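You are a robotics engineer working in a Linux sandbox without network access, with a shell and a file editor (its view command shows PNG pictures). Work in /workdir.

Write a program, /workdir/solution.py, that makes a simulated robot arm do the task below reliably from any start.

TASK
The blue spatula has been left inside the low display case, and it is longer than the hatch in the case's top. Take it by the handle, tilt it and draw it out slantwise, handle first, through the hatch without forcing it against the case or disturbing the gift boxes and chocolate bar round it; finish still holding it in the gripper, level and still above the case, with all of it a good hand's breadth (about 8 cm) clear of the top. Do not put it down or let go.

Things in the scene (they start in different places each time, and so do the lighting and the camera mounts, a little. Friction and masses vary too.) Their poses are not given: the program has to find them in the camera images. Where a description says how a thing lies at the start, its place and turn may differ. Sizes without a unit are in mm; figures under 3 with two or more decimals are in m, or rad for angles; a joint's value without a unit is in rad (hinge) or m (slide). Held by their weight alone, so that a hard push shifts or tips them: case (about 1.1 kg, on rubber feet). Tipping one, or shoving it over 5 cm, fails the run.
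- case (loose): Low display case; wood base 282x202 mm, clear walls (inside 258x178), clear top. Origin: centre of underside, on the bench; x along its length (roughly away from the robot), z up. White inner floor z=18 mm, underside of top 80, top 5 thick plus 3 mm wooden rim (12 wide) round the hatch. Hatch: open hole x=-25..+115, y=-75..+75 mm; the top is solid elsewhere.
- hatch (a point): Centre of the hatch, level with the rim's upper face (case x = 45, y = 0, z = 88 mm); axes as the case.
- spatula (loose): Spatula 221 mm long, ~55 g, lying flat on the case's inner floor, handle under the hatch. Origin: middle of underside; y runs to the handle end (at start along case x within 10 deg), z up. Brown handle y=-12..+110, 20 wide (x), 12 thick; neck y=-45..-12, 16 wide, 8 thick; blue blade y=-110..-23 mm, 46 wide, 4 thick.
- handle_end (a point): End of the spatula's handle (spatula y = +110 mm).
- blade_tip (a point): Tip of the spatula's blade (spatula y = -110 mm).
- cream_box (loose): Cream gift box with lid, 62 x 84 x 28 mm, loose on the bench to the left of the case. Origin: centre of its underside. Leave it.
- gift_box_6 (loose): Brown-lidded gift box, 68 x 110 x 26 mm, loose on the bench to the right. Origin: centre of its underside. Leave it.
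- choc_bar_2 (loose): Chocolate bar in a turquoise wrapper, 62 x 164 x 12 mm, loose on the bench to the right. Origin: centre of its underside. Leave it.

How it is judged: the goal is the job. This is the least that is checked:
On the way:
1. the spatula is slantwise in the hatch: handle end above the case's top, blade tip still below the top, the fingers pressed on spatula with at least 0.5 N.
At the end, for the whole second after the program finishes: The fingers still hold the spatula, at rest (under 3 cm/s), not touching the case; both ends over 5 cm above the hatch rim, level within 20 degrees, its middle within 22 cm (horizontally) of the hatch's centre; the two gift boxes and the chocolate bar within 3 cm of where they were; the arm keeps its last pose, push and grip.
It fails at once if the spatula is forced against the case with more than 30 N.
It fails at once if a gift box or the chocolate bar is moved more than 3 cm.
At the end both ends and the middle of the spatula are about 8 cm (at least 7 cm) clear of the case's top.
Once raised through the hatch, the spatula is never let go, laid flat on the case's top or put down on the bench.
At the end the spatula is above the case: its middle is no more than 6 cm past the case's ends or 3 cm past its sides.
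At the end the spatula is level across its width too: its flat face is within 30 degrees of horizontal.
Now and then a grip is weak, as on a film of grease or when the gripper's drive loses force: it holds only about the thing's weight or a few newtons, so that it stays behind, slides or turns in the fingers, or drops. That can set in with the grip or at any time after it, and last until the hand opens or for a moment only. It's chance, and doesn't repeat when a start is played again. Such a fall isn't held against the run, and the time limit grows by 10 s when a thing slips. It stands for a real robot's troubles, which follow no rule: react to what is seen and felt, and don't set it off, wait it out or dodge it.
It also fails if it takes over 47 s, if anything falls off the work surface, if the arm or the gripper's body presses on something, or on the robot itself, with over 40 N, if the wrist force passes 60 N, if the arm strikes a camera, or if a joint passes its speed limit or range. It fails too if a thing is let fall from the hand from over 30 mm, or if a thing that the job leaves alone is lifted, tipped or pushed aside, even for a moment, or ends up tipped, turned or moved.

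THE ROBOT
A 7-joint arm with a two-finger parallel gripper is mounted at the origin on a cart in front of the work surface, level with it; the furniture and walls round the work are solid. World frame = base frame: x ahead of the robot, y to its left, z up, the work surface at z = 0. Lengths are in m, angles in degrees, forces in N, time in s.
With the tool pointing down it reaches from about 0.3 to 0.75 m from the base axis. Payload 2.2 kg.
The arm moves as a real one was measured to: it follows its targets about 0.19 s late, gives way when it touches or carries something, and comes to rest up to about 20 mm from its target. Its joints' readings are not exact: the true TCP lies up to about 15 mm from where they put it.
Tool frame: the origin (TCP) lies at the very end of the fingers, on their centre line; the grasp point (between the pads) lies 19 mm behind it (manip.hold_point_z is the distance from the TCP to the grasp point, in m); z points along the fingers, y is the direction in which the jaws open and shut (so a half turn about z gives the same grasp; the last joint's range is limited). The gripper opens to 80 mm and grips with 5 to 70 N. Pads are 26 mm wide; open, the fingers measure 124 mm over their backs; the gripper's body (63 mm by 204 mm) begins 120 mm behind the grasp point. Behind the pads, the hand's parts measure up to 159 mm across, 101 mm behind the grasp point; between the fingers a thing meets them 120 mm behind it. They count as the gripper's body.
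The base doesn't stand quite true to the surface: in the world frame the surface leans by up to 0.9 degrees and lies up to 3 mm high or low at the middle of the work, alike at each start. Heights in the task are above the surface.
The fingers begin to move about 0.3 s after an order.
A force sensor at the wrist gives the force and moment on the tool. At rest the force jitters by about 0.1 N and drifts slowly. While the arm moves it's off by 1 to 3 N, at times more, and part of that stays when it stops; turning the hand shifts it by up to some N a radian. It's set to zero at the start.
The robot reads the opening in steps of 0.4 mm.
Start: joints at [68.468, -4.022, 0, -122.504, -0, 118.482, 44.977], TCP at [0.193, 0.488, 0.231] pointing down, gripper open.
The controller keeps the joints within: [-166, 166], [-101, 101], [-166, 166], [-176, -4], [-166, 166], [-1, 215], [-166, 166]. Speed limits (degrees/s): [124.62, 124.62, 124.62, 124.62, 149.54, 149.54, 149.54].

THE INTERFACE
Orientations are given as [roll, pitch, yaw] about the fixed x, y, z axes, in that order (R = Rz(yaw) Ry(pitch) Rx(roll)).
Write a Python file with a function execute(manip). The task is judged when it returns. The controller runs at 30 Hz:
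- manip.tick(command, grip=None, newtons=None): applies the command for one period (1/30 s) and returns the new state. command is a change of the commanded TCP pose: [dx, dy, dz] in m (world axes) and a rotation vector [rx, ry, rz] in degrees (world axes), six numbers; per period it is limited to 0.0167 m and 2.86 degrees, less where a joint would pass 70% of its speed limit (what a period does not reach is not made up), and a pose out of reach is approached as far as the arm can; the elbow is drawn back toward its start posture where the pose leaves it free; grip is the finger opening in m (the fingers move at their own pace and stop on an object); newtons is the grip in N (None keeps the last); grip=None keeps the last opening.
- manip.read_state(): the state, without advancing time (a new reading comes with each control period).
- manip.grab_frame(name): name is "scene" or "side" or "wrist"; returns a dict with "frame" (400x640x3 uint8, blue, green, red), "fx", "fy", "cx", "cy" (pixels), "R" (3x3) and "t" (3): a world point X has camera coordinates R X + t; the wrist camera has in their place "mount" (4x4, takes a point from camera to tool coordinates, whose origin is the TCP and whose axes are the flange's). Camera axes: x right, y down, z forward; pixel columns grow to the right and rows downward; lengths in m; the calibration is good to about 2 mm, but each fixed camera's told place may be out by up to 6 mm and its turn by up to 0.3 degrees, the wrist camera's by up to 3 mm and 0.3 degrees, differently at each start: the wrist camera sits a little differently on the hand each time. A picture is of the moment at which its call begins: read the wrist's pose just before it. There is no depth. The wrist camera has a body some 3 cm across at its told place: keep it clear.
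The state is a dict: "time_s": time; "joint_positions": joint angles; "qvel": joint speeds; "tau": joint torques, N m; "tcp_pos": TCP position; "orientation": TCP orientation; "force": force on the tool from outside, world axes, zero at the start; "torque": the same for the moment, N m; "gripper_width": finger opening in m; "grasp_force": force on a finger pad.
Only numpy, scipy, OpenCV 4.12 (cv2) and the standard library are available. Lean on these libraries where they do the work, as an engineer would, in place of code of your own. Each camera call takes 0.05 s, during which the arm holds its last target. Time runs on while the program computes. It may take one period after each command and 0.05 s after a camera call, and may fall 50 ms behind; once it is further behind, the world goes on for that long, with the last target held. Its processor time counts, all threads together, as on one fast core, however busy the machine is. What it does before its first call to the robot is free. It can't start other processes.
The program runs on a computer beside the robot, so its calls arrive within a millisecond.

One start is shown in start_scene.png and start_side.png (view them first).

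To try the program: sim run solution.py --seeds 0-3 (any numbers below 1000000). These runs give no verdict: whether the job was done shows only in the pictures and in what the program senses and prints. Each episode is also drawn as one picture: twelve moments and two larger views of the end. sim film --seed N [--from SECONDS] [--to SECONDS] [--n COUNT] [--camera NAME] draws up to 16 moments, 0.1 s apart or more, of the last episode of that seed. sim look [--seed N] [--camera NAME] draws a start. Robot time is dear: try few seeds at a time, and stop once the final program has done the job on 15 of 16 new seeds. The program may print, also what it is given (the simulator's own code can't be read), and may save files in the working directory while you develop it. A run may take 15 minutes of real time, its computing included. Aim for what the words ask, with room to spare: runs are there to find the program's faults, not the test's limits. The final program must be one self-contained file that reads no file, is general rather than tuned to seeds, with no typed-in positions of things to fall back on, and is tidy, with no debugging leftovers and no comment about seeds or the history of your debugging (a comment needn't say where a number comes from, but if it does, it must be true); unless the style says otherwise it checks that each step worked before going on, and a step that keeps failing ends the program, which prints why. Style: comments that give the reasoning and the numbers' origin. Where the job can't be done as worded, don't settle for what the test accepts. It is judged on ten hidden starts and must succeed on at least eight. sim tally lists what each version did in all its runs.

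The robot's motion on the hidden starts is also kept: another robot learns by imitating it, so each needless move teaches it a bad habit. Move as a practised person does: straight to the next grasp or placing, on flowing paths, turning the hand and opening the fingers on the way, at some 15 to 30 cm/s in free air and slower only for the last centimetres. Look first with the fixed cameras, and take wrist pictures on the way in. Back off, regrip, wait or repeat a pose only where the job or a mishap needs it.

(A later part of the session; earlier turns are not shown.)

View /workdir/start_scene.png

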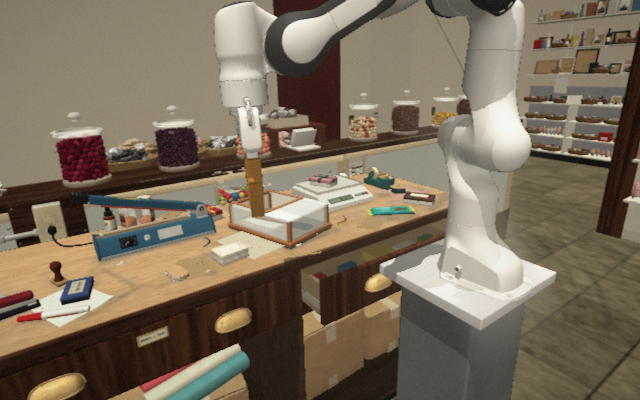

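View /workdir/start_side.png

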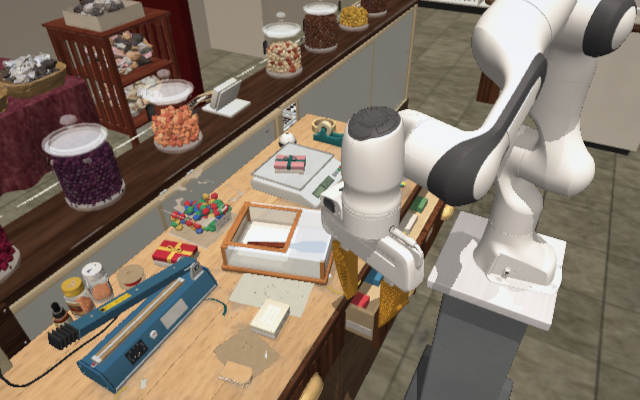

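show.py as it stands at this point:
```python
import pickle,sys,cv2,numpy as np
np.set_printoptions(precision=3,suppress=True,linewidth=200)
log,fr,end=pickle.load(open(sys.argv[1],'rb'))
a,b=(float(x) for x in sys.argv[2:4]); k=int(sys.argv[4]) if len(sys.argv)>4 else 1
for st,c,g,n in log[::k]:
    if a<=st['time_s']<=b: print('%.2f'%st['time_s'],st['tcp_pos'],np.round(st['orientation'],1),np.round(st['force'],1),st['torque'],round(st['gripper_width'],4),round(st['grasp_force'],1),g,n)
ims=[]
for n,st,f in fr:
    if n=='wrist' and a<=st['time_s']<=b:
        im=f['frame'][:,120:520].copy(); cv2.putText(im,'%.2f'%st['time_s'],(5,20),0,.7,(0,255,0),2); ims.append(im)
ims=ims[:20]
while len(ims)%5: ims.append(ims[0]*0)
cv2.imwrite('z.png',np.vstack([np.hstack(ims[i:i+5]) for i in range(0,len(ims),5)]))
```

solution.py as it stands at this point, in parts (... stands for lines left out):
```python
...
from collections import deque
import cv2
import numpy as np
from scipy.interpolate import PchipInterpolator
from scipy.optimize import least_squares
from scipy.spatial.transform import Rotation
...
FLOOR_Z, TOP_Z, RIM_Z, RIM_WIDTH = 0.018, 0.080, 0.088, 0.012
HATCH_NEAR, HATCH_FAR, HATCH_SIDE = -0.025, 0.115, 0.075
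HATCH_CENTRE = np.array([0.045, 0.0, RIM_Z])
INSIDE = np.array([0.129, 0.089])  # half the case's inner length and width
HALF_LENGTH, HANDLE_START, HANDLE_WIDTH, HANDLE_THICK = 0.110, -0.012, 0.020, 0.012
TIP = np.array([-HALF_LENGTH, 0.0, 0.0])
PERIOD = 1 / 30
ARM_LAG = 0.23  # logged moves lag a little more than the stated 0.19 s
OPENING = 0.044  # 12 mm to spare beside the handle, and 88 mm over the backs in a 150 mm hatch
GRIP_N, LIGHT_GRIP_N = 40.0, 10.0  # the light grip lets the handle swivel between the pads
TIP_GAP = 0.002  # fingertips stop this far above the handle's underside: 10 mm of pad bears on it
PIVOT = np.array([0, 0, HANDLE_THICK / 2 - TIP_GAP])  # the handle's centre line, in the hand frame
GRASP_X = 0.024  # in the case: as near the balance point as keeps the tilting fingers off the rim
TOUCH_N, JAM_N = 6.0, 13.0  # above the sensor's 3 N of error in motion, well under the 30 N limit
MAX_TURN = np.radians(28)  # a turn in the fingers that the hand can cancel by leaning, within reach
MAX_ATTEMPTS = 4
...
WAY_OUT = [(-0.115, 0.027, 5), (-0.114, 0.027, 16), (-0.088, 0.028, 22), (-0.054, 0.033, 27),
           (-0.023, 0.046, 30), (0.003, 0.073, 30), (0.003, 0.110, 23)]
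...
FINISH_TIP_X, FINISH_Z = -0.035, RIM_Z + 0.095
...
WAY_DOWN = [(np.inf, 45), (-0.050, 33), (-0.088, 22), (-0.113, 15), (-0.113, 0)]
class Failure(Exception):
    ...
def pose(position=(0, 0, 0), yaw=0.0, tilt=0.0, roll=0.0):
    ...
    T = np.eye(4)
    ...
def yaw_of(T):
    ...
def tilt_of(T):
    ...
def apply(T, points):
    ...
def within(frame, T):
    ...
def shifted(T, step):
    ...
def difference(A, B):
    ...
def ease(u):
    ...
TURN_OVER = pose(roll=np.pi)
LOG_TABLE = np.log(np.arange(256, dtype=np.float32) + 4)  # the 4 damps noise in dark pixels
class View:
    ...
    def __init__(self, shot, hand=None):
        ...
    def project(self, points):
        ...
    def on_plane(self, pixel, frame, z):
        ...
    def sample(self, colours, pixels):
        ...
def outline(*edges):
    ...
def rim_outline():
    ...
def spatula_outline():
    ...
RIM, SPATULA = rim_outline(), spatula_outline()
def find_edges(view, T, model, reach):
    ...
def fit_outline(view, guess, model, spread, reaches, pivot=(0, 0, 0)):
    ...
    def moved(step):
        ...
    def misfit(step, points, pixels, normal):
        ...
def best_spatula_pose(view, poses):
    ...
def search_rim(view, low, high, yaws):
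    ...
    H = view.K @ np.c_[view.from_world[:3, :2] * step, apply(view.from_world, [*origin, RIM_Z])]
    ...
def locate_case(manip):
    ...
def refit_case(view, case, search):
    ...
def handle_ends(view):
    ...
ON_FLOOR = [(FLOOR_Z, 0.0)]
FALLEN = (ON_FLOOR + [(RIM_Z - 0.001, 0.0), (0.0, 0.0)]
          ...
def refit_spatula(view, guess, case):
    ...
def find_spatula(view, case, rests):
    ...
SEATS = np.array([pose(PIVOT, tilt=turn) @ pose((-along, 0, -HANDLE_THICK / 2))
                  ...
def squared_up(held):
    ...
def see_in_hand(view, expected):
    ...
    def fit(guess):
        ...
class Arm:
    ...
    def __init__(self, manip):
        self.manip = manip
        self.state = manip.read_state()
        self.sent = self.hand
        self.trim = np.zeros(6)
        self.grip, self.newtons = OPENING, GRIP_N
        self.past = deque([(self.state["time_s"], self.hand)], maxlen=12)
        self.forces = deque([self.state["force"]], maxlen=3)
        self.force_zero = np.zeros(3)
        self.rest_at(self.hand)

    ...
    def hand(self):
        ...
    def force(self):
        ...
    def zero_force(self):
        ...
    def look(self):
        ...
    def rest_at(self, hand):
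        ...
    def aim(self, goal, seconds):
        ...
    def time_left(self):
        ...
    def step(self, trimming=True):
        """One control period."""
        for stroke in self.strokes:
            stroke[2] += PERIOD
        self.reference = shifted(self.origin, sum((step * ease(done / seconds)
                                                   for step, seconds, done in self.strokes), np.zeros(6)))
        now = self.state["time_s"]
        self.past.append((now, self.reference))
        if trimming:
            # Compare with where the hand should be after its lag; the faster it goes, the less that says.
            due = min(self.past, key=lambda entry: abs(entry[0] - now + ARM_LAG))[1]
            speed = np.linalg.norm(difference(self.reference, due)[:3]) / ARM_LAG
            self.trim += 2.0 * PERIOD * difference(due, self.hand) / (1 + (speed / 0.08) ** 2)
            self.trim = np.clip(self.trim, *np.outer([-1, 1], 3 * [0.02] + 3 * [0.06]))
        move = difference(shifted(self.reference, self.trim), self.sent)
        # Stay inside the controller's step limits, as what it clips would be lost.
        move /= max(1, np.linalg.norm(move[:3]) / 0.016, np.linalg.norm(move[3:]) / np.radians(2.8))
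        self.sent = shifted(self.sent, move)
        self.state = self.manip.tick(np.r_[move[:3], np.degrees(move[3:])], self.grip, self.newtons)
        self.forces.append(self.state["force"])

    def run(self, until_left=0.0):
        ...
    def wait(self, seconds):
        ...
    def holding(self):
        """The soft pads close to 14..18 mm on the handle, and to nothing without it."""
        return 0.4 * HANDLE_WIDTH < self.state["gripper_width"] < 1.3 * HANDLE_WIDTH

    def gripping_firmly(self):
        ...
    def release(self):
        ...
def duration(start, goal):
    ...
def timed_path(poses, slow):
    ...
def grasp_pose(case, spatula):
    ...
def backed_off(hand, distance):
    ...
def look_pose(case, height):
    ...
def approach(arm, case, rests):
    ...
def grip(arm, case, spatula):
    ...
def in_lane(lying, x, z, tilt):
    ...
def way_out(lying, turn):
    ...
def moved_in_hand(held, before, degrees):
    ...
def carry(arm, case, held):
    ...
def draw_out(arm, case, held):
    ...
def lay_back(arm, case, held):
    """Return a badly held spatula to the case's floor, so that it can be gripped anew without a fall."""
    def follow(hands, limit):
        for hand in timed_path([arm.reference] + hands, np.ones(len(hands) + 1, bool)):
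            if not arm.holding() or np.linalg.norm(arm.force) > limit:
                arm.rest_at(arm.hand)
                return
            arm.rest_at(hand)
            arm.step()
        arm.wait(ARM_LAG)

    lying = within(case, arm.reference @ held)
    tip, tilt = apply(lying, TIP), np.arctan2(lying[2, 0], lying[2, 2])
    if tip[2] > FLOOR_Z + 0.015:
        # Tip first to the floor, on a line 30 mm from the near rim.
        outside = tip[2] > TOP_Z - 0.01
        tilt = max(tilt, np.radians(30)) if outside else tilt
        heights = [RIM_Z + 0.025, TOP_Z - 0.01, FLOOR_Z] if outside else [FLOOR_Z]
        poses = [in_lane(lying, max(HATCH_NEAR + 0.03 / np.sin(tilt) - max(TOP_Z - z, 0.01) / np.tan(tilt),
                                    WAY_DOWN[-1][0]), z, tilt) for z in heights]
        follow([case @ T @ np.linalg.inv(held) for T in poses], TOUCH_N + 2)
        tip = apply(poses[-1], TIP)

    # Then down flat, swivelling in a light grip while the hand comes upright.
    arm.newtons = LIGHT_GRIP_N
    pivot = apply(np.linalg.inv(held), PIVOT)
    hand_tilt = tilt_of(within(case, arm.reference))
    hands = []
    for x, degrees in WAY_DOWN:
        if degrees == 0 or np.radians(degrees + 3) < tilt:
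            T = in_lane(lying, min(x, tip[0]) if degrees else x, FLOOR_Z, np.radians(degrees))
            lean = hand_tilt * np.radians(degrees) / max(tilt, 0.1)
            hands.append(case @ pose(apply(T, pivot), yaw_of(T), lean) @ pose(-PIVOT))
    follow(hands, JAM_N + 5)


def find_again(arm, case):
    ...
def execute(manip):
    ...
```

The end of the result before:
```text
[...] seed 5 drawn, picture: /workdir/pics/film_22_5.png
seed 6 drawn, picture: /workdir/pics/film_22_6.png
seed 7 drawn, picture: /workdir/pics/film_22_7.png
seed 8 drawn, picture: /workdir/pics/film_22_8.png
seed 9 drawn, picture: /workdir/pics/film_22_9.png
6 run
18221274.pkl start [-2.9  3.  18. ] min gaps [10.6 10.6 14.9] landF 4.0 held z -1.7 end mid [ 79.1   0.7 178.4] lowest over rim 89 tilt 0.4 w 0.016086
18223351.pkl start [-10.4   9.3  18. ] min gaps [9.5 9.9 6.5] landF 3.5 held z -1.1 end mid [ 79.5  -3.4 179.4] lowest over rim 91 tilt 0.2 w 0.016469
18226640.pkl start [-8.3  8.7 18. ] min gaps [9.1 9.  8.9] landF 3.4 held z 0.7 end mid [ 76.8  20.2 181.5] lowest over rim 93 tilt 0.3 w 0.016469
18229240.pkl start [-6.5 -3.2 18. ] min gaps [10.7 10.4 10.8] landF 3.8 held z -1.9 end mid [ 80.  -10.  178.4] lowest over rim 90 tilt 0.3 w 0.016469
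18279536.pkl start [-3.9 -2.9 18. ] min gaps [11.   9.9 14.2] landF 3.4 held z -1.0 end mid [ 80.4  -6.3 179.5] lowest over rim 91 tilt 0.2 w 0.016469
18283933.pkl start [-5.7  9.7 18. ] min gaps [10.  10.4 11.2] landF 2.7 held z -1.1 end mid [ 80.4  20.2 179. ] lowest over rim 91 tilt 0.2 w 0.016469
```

```bash
cd /workdir; cat > fault.sh <<'E'
#!/bin/bash
# usage: fault.sh seed delay duration width
cat solution.py harness.py > dev_$1.py
cat >> dev_$1.py <<P
_F={'t':None,'over':False}
def fault(st,grip,newtons):
    t=st['time_s']
    if _F['t'] is None and st['grasp_force']>30: _F['t']=t
    if _F['t'] is None or _F['over']: return grip,newtons
    if grip>0.03 or t>_F['t']+$2+$3: _F['over']=True; return grip,newtons
    if t>_F['t']+$2: return $4,5
    return grip,newtons
P
echo "== $@"; sim run dev_$1.py --seeds $1-$1 | grep -v '1 run'; rm dev_$1.py
E
chmod +x fault.sh; ./fault.sh 10 0.0 99 0.0181; ./fault.sh 11 1.3 99 0.0181;  ./fault.sh 12 2.9 99 0.0181; ./fault.sh 13 2.9 99 0.0
```

```text
== 10 0.0 99 0.0181
seed 10: ran (9.52 s)
  peaks (forces smoothed over 0.04 s; joint_speed as a share of its limit): {'wrist_N': 2.27, 'joint_speed': 0.56}
  printed:
       2.7 grip at [-9.6  2.5 18. ] yaw 3.2 tilt -0.0
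    holding the spatula 91 mm above the rim, 0.2 degrees from level
    end 8.07 d/run_1799218397248.pkl
seed 10 drawn, picture: /workdir/pics/film_23_10.png
== 11 1.3 99 0.0181
seed 11: ran (9.25 s)
  peaks (forces smoothed over 0.04 s; joint_speed as a share of its limit): {'wrist_N': 2.91, 'joint_speed': 0.6}
  printed:
       2.4 grip at [-11.1  10.2  18. ] yaw -6.8 tilt -0.0
    holding the spatula 91 mm above the rim, 0.3 degrees from level
    end 7.8 d/run_1799218450457.pkl
seed 11 drawn, picture: /workdir/pics/film_24_11.png
== 12 2.9 99 0.0181
seed 12: ran (9.55 s)
  peaks (forces smoothed over 0.04 s; joint_speed as a share of its limit): {'wrist_N': 2.96, 'joint_speed': 0.6}
  printed:
       2.7 grip at [-9.1 -6.8 18. ] yaw -7.1 tilt -0.0
    holding the spatula 91 mm above the rim, 0.4 degrees from level
    end 8.1 d/run_1799218489722.pkl
seed 12 drawn, picture: /workdir/pics/film_25_12.png
== 13 2.9 99 0.0
seed 13: ran (10.7 s)
  peaks (forces smoothed over 0.04 s; joint_speed as a share of its limit): {'wrist_N': 1.74, 'joint_speed': 0.53}
  printed:
       2.8 grip at [-11.9  10.4  18. ] yaw -9.1 tilt -0.0
       in hand [-39.2   0.   -6.3] 8.9
    7.7 s: the spatula slipped
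       in hand [-39.5   0.   -6.2] 8.7
    holding the spatula 93 mm above the rim, 0.1 degrees from level
    end 9.25 d/run_1799218548769.pkl
seed 13 drawn, picture: /workdir/pics/film_26_13.png
```

```bash
cd /workdir; python3 show.py d/run_1799218450457.pkl 4.8 7.8 6 | cut -c60-; python3 show.py d/run_1799218548769.pkl 6.8 9.3 3| cut -c60-;  ./fault.sh 10 0.0 99 0.0184; ./fault.sh 11 1.3 99 0.0184;  ./fault.sh 12 2.9 99 0.0184
```

```text
8] [0.216 0.562 0.001] 0.0165 40.0 0.0 40.0
3] [0.254 0.679 0.014] 0.0184 5.0 0.0181 5
4] [0.273 0.828 0.003] 0.0184 5.0 0.0181 5
1] [ 0.271  0.909 -0.01 ] 0.0184 5.0 0.0181 5
5] [ 0.292  1.049 -0.01 ] 0.0184 5.0 0.0181 5
9] [ 0.281  1.163 -0.017] 0.0184 5.0 0.0181 5
-1.4] [0.289 1.057 0.041] 0.0184 5.0 0.0181 5
-2.2] [ 0.276  1.127 -0.012] 0.0184 5.0 0.0181 5
-0.6] [0.217 0.562 0.01 ] 0.0184 5.0 0.0181 5
-0.2] [ 0.115  0.476 -0.013] 0.0184 5.0 0.0181 5
-0.5] [ 0.053  0.149 -0.024] 0.0184 5.0 0.0181 5
1] [ 0.086  0.082 -0.012] 0.0184 5.0 0.0181 5
4] [ 0.106  0.022 -0.004] 0.0184 5.0 0.0181 5
-0.9] [ 0.138  1.146 -0.001] 0.0165 40.0 0.0 40.0
-1.6] [ 0.137  0.992 -0.001] 0.0165 40.0 0.0 40.0
 0.2] [ 0.113  0.594 -0.006] 0.018 5.0 0.0 5
4] [ 0.085  0.581 -0.02 ] 0.018 5.0 0.0 5
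5] [ 0.087  0.525 -0.008] 0.018 5.0 0.0 5
5] [ 0.066  0.406 -0.013] 0.018 5.0 0.0 5
9] [ 0.049  0.175 -0.023] 0.018 5.0 0.0 5
1] [0.043 0.128 0.004] 0.018 5.0 0.0 5
 ] [ 0.064  0.085 -0.004] 0.018 5.0 0.0 5
6] [ 0.048  0.056 -0.022] 0.018 5.0 0.0 5
6] [ 0.083  0.07  -0.025] 0.018 5.0 0.0 5
2] [ 0.045  0.075 -0.013] 0.018 5.0 0.0 5
3] [ 0.037  0.044 -0.001] 0.018 5.0 0.0 5
7] [ 0.027 -0.05  -0.011] 0.018 5.0 0.0 5
[ 0.031 -0.17  -0.001] 0.018 5.0 0.0 5
2] [ 0.032 -0.088 -0.007] 0.018 5.0 0.0 5
 ] [ 0.029 -0.15  -0.002] 0.018 5.0 0.0 5
3] [ 0.019 -0.202 -0.02 ] 0.018 5.0 0.0 5
6] [ 0.016 -0.239 -0.016] 0.018 5.0 0.0 5
5] [ 0.031 -0.252  0.007] 0.018 5.0 0.0 5
3] [ 0.009 -0.247 -0.02 ] 0.018 5.0 0.0 5
== 10 0.0 99 0.0184
seed 10: ran (9.52 s)
  peaks (forces smoothed over 0.04 s; joint_speed as a share of its limit): {'wrist_N': 2.27, 'joint_speed': 0.56}
  printed:
       2.7 grip at [-9.6  2.5 18. ] yaw 3.2 tilt -0.0
       in hand [-34.2   0.    2.7] -2.4
    holding the spatula 91 mm above the rim, 0.2 degrees from level
    end 8.07 d/run_1799218598512.pkl
seed 10 drawn, picture: /workdir/pics/film_27_10.png
== 11 1.3 99 0.0184
seed 11: ran (9.25 s)
  peaks (forces smoothed over 0.04 s; joint_speed as a share of its limit): {'wrist_N': 2.91, 'joint_speed': 0.6}
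  printed:
       2.4 grip at [-11.1  10.2  18. ] yaw -6.8 tilt -0.0
    holding the spatula 91 mm above the rim, 0.3 degrees from level
    end 7.8 d/run_1799218643592.pkl
seed 11 drawn, picture: /workdir/pics/film_28_11.png
== 12 2.9 99 0.0184
seed 12: ran (9.55 s)
  peaks (forces smoothed over 0.04 s; joint_speed as a share of its limit): {'wrist_N': 2.96, 'joint_speed': 0.6}
  printed:
       2.7 grip at [-9.1 -6.8 18. ] yaw -7.1 tilt -0.0
    holding the spatula 91 mm above the rim, 0.4 degrees from level
    end 8.1 d/run_1799218673019.pkl
seed 12 drawn, picture: /workdir/pics/film_29_12.png
```

```bash
cd /workdir; ./fault.sh 12 2.9 99 0.0197; f=$(ls d/run* | tail -1); python3 show.py $f 6.8 12 3 | cut -c1-5,80-
```

View /workdir/z.png

```text
== 12 2.9 99 0.0197
seed 12: ran (18.0 s)
  peaks (forces smoothed over 0.04 s; joint_speed as a share of its limit): {'wrist_N': 23.68, 'joint_speed': 0.6}
  printed:
       2.7 grip at [-9.1 -6.8 18. ] yaw -7.1 tilt -0.0
       in hand [-38.8   0.  -61.8] 55.3
    7.7 s: the spatula slipped
       in hand [-40.4   0.  -40.6] 42.0
       13.9 grip at [70.9 12.6 87. ] yaw 3.7 tilt 0.0
    holding the spatula 94 mm above the rim, 0.6 degrees from level
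    end 16.55 d/run_1799218725318.pkl
seed 12 drawn, picture: /workdir/pics/film_30_12.png
6.83 .009] 0.0165 40.0 0.0 40.0
6.98  -0.019] 0.0165 40.0 0.0 40.0
7.08  ] 0.018 5.0 0.0197 5
7.18 .015] 0.018 5.0 0.0197 5
7.28 .009] 0.018 5.0 0.0197 5
7.43 .002] 0.0195 0.0 0.0197 5
7.53 .023] 0.0195 0.0 0.0197 5
7.63  ] 0.0195 0.0 0.0197 5
7.78 0.0195 0.0 0.0197 5
7.88 5] 0.0195 0.0 0.0197 5
7.98 .006] 0.0195 0.0 0.0197 5
8.13 9] 0.0195 0.0 0.0197 5
8.23 .015] 0.0195 0.0 0.0197 5
8.33 .04 ] 0.0195 0.0 0.0197 5
8.43 3] 0.0195 0.0 0.0197 5
8.53 2] 0.0195 0.0 0.0197 5
8.63 .025] 0.0195 0.0 0.0197 5
8.73 .018] 0.0195 0.0 0.0197 5
8.83 3] 0.0195 0.0 0.0197 5
8.93   0.034] 0.0195 0.0 0.0197 5
9.03 .03 ] 0.0195 0.0 0.0197 5
9.13 3] 0.0195 0.0 0.0197 5
9.23 3] 0.0195 0.0 0.0197 5
9.33 .014] 0.0195 0.0 0.0197 5
9.43 .014] 0.0195 0.0 0.0197 5
9.53 .011] 0.0195 0.0 0.0197 5
9.63 2] 0.0195 0.0 0.0197 5
9.73 .026] 0.0195 0.0 0.0197 5
9.83 .015] 0.0195 0.0 0.0197 5
9.93   0.033] 0.0195 0.0 0.0197 5
10.033  0.012] 0.0195 0.0 0.0197 5
10.130.002] 0.0195 0.0 0.0197 5
10.231  0.007] 0.0195 0.0 0.0197 5
10.331 -0.009] 0.0195 0.0 0.0197 5
10.430.017] 0.0195 0.0 0.0197 5
10.530.015] 0.0195 0.0 0.0197 5
10.636  0.004] 0.0195 0.0 0.0197 5
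10.730.021] 0.0195 0.0 0.0197 5
10.8323] 0.0195 0.0 0.0197 5
10.930.014] 0.0195 0.0 0.0197 5
11.030.012] 0.0195 0.0 0.0197 5
11.1323] 0.0195 0.0 0.0197 5
11.230.001] 0.0195 0.0 0.0197 5
11.332  0.079] 0.0195 9.6 0.0197 5
11.436 -0.043] 0.0195 5.4 0.0197 5
11.535 -0.056] 0.0195 7.7 0.0197 5
11.631 -0.07 ] 0.0195 10.6 0.0197 5
11.736 -0.067] 0.0195 11.8 0.044 40.0
11.837  0.023] 0.0195 1.4 0.044 40.0
11.938 -0.018] 0.0195 2.0 0.044 40.0
```

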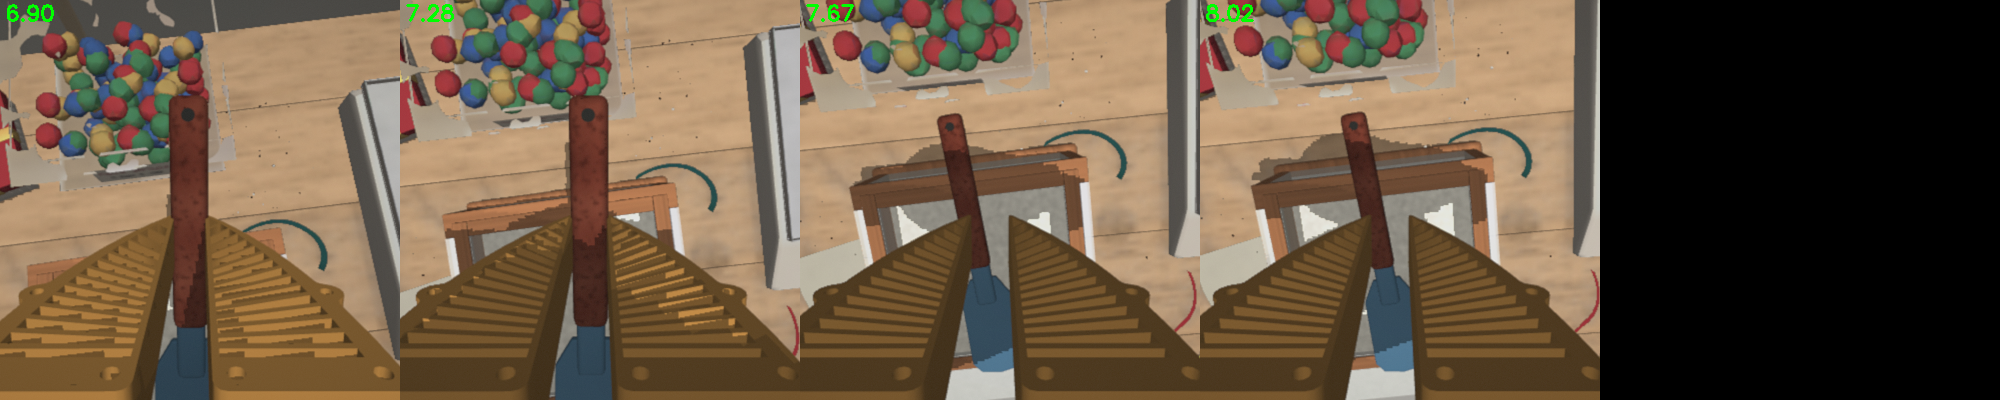

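```bash
cd /workdir; python3 - <<'E'
s=open('solution.py').read()
def rep(a,b):
    global s
    assert s.count(a)==1,a
    s=s.replace(a,b)
rep('''        """The soft pads close to 14..18 mm on the handle, and to nothing without it."""
        return 0.4 * HANDLE_WIDTH < self.state["gripper_width"] < 1.3 * HANDLE_WIDTH
''','''        """The soft pads close to 14..19 mm on the handle; a weak drive may not close them without it."""
        return 0.4 * HANDLE_WIDTH < self.state["gripper_width"] < 1.3 * HANDLE_WIDTH and max(self.pads) > 0.1
''')
rep('''        self.force_zero = np.zeros(3)
''','''        self.pads = deque([self.state["grasp_force"]], maxlen=4)
        self.force_zero = np.zeros(3)
''')
rep('''        self.forces.append(self.state["force"])
''','''        self.forces.append(self.state["force"])
        self.pads.append(self.state["grasp_force"])
''')
rep("follow(hands, JAM_N + 5)","follow(hands, JAM_N)")
open('solution.py','w').write(s)
E
./fault.sh 12 1.2 99 0.0189;  f=$(ls d/run* | tail -1); python3 show.py $f 5.4 13 4 | cut -c1-200
```

View /workdir/z.png

```text
== 12 1.2 99 0.0189
seed 12: ran (10.58 s, 0.05 s of it while the program computed)
  peaks (forces smoothed over 0.04 s; joint_speed as a share of its limit): {'wrist_N': 2.96, 'joint_speed': 0.55}
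  printed:
       2.7 grip at [-9.1 -6.8 18. ] yaw -7.1 tilt -0.0
       in hand [-35.9   0.   -3.3] 3.9
       in hand [-35.9   0.   -4.5] 5.6
    6.1 s: the spatula slipped
       in hand [-32.7   0.   -4.8] 6.9
       in hand [-24.2   0.  -37.6] 42.3
    7.5 s: the spatula slipped
    giving up: the spatula lies crosswise or back to front, where the hand can't turn to
    end 9.08 d/run_1799218787584.pkl
seed 12 drawn, picture: /workdir/pics/film_31_12.png
5.45 [0.55  0.226 0.08 ] [179.5 -19.3  -5.2] [-0.9 -0.3 -1.4] [0.144 0.74  0.008] 0.018 5.0 0.0189 5
5.58 [0.553 0.225 0.085] [179.6 -21.   -5.3] [-0.8 -0.2 -1.4] [ 0.122  0.844 -0.003] 0.018 5.0 0.0189 5
5.72 [0.56  0.223 0.091] [179.7 -22.9  -5.3] [-0.5  0.  -1. ] [0.14  0.824 0.016] 0.0188 0.7 0.0189 5
5.90 [0.568 0.22  0.096] [179.9 -25.   -5.4] [-0.1  0.3 -0.9] [0.14  0.878 0.002] 0.0188 0.4 0.0189 5
6.03 [0.572 0.219 0.099] [180.  -26.1  -5.4] [-0.7  0.3 -1.1] [ 0.143  1.021 -0.004] 0.0188 0.4 0.0189 5
6.22 [0.585 0.218 0.11 ] [-179.9  -28.4   -5.4] [-1.1  1.3  0.4] [0.167 1.039 0.026] 0.0188 0.4 0.0189 5
6.35 [0.595 0.217 0.119] [-179.8  -29.8   -5.6] [ 0.6 -0.3 -0.4] [0.136 0.98  0.001] 0.0188 0.4 0.0189 5
6.48 [0.598 0.218 0.122] [-179.7  -30.1   -5.6] [ 0.3  0.1 -0.2] [0.158 1.068 0.008] 0.0188 0.4 0.0189 5
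6.67 [0.6   0.218 0.122] [-179.8  -30.2   -5.5] [-0.3 -0.4 -0.3] [ 0.156  1.093 -0.002] 0.0188 0.4 0.0189 5
6.85 [0.603 0.219 0.122] [-179.9  -30.4   -5.4] [-0.1  0.4 -0.3] [ 0.135  1.117 -0.006] 0.0188 0.4 0.0189 5
6.98 [0.605 0.223 0.124] [-178.9  -29.8   -6.3] [-0.8  1.5 -0.7] [0.232 1.225 0.043] 0.0188 0.4 0.0189 5
7.17 [0.623 0.224 0.138] [-178.3  -27.9   -6.3] [-1.8 -0.2 -1.3] [0.128 1.072 0.034] 0.0188 0.3 0.0189 5
7.30 [0.64  0.22  0.154] [-178.4  -27.8   -6.5] [-0.9 -0.8  0. ] [0.176 0.873 0.038] 0.0188 0.2 0.0189 5
7.43 [0.644 0.215 0.168] [-179.2  -23.3   -6.6] [ 0.6 -1.9  0.6] [ 0.103  0.823 -0.   ] 0.0188 0.0 0.0189 5
7.62 [0.644 0.214 0.191] [-179.5  -15.9   -6.2] [-0.1  0.   3.2] [0.067 0.501 0.004] 0.0188 0.0 0.0189 5
7.75 [0.648 0.216 0.196] [-179.4  -14.3   -6. ] [-0.1  0.1  1.4] [0.037 0.386 0.013] 0.0188 0.0 0.0189 5
7.88 [0.649 0.219 0.191] [-179.5  -13.1   -5.7] [ 0.3  0.3 -0.1] [0.097 0.447 0.005] 0.0188 0.0 0.044 40.0
8.02 [0.649 0.22  0.186] [-179.7  -12.8   -5.6] [-0.   0.1 -0.4] [0.113 0.442 0.015] 0.0188 0.0 0.044 40.0
8.15 [0.65  0.221 0.187] [-179.6  -12.9   -5.5] [-0.7  0.1  0.2] [0.096 0.449 0.015] 0.0199 0.0 0.044 40.0
8.28 [0.65  0.221 0.188] [-179.6  -12.9   -5.6] [-0.3 -0.   0.2] [0.065 0.443 0.013] 0.0314 0.0 0.044 40.0
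8.47 [0.651 0.22  0.188] [-179.6  -13.    -5.6] [-0.3  0.2 -0.1] [0.05  0.466 0.006] 0.0433 0.0 0.044 40.0
8.60 [0.651 0.22  0.189] [-179.5  -13.1   -5.7] [-0.3 -0.3 -0.5] [ 0.013  0.46  -0.014] 0.044 0.0 0.044 40.0
8.73 [0.646 0.223 0.193] [-179.6  -12.5   -5.1] [ 0.6  0.4 -0.3] [0.003 0.262 0.001] 0.044 0.0 0.044 40.0
8.87 [0.624 0.23  0.199] [180.   -9.5  -3.2] [1.2 0.2 0.1] [0.009 0.238 0.008] 0.044 0.0 0.044 40.0
9.00 [0.593 0.238 0.205] [180.   -6.   -0.9] [ 0.3 -0.1  0.2] [0.084 0.255 0.014] 0.044 0.0 0.044 40.0
```

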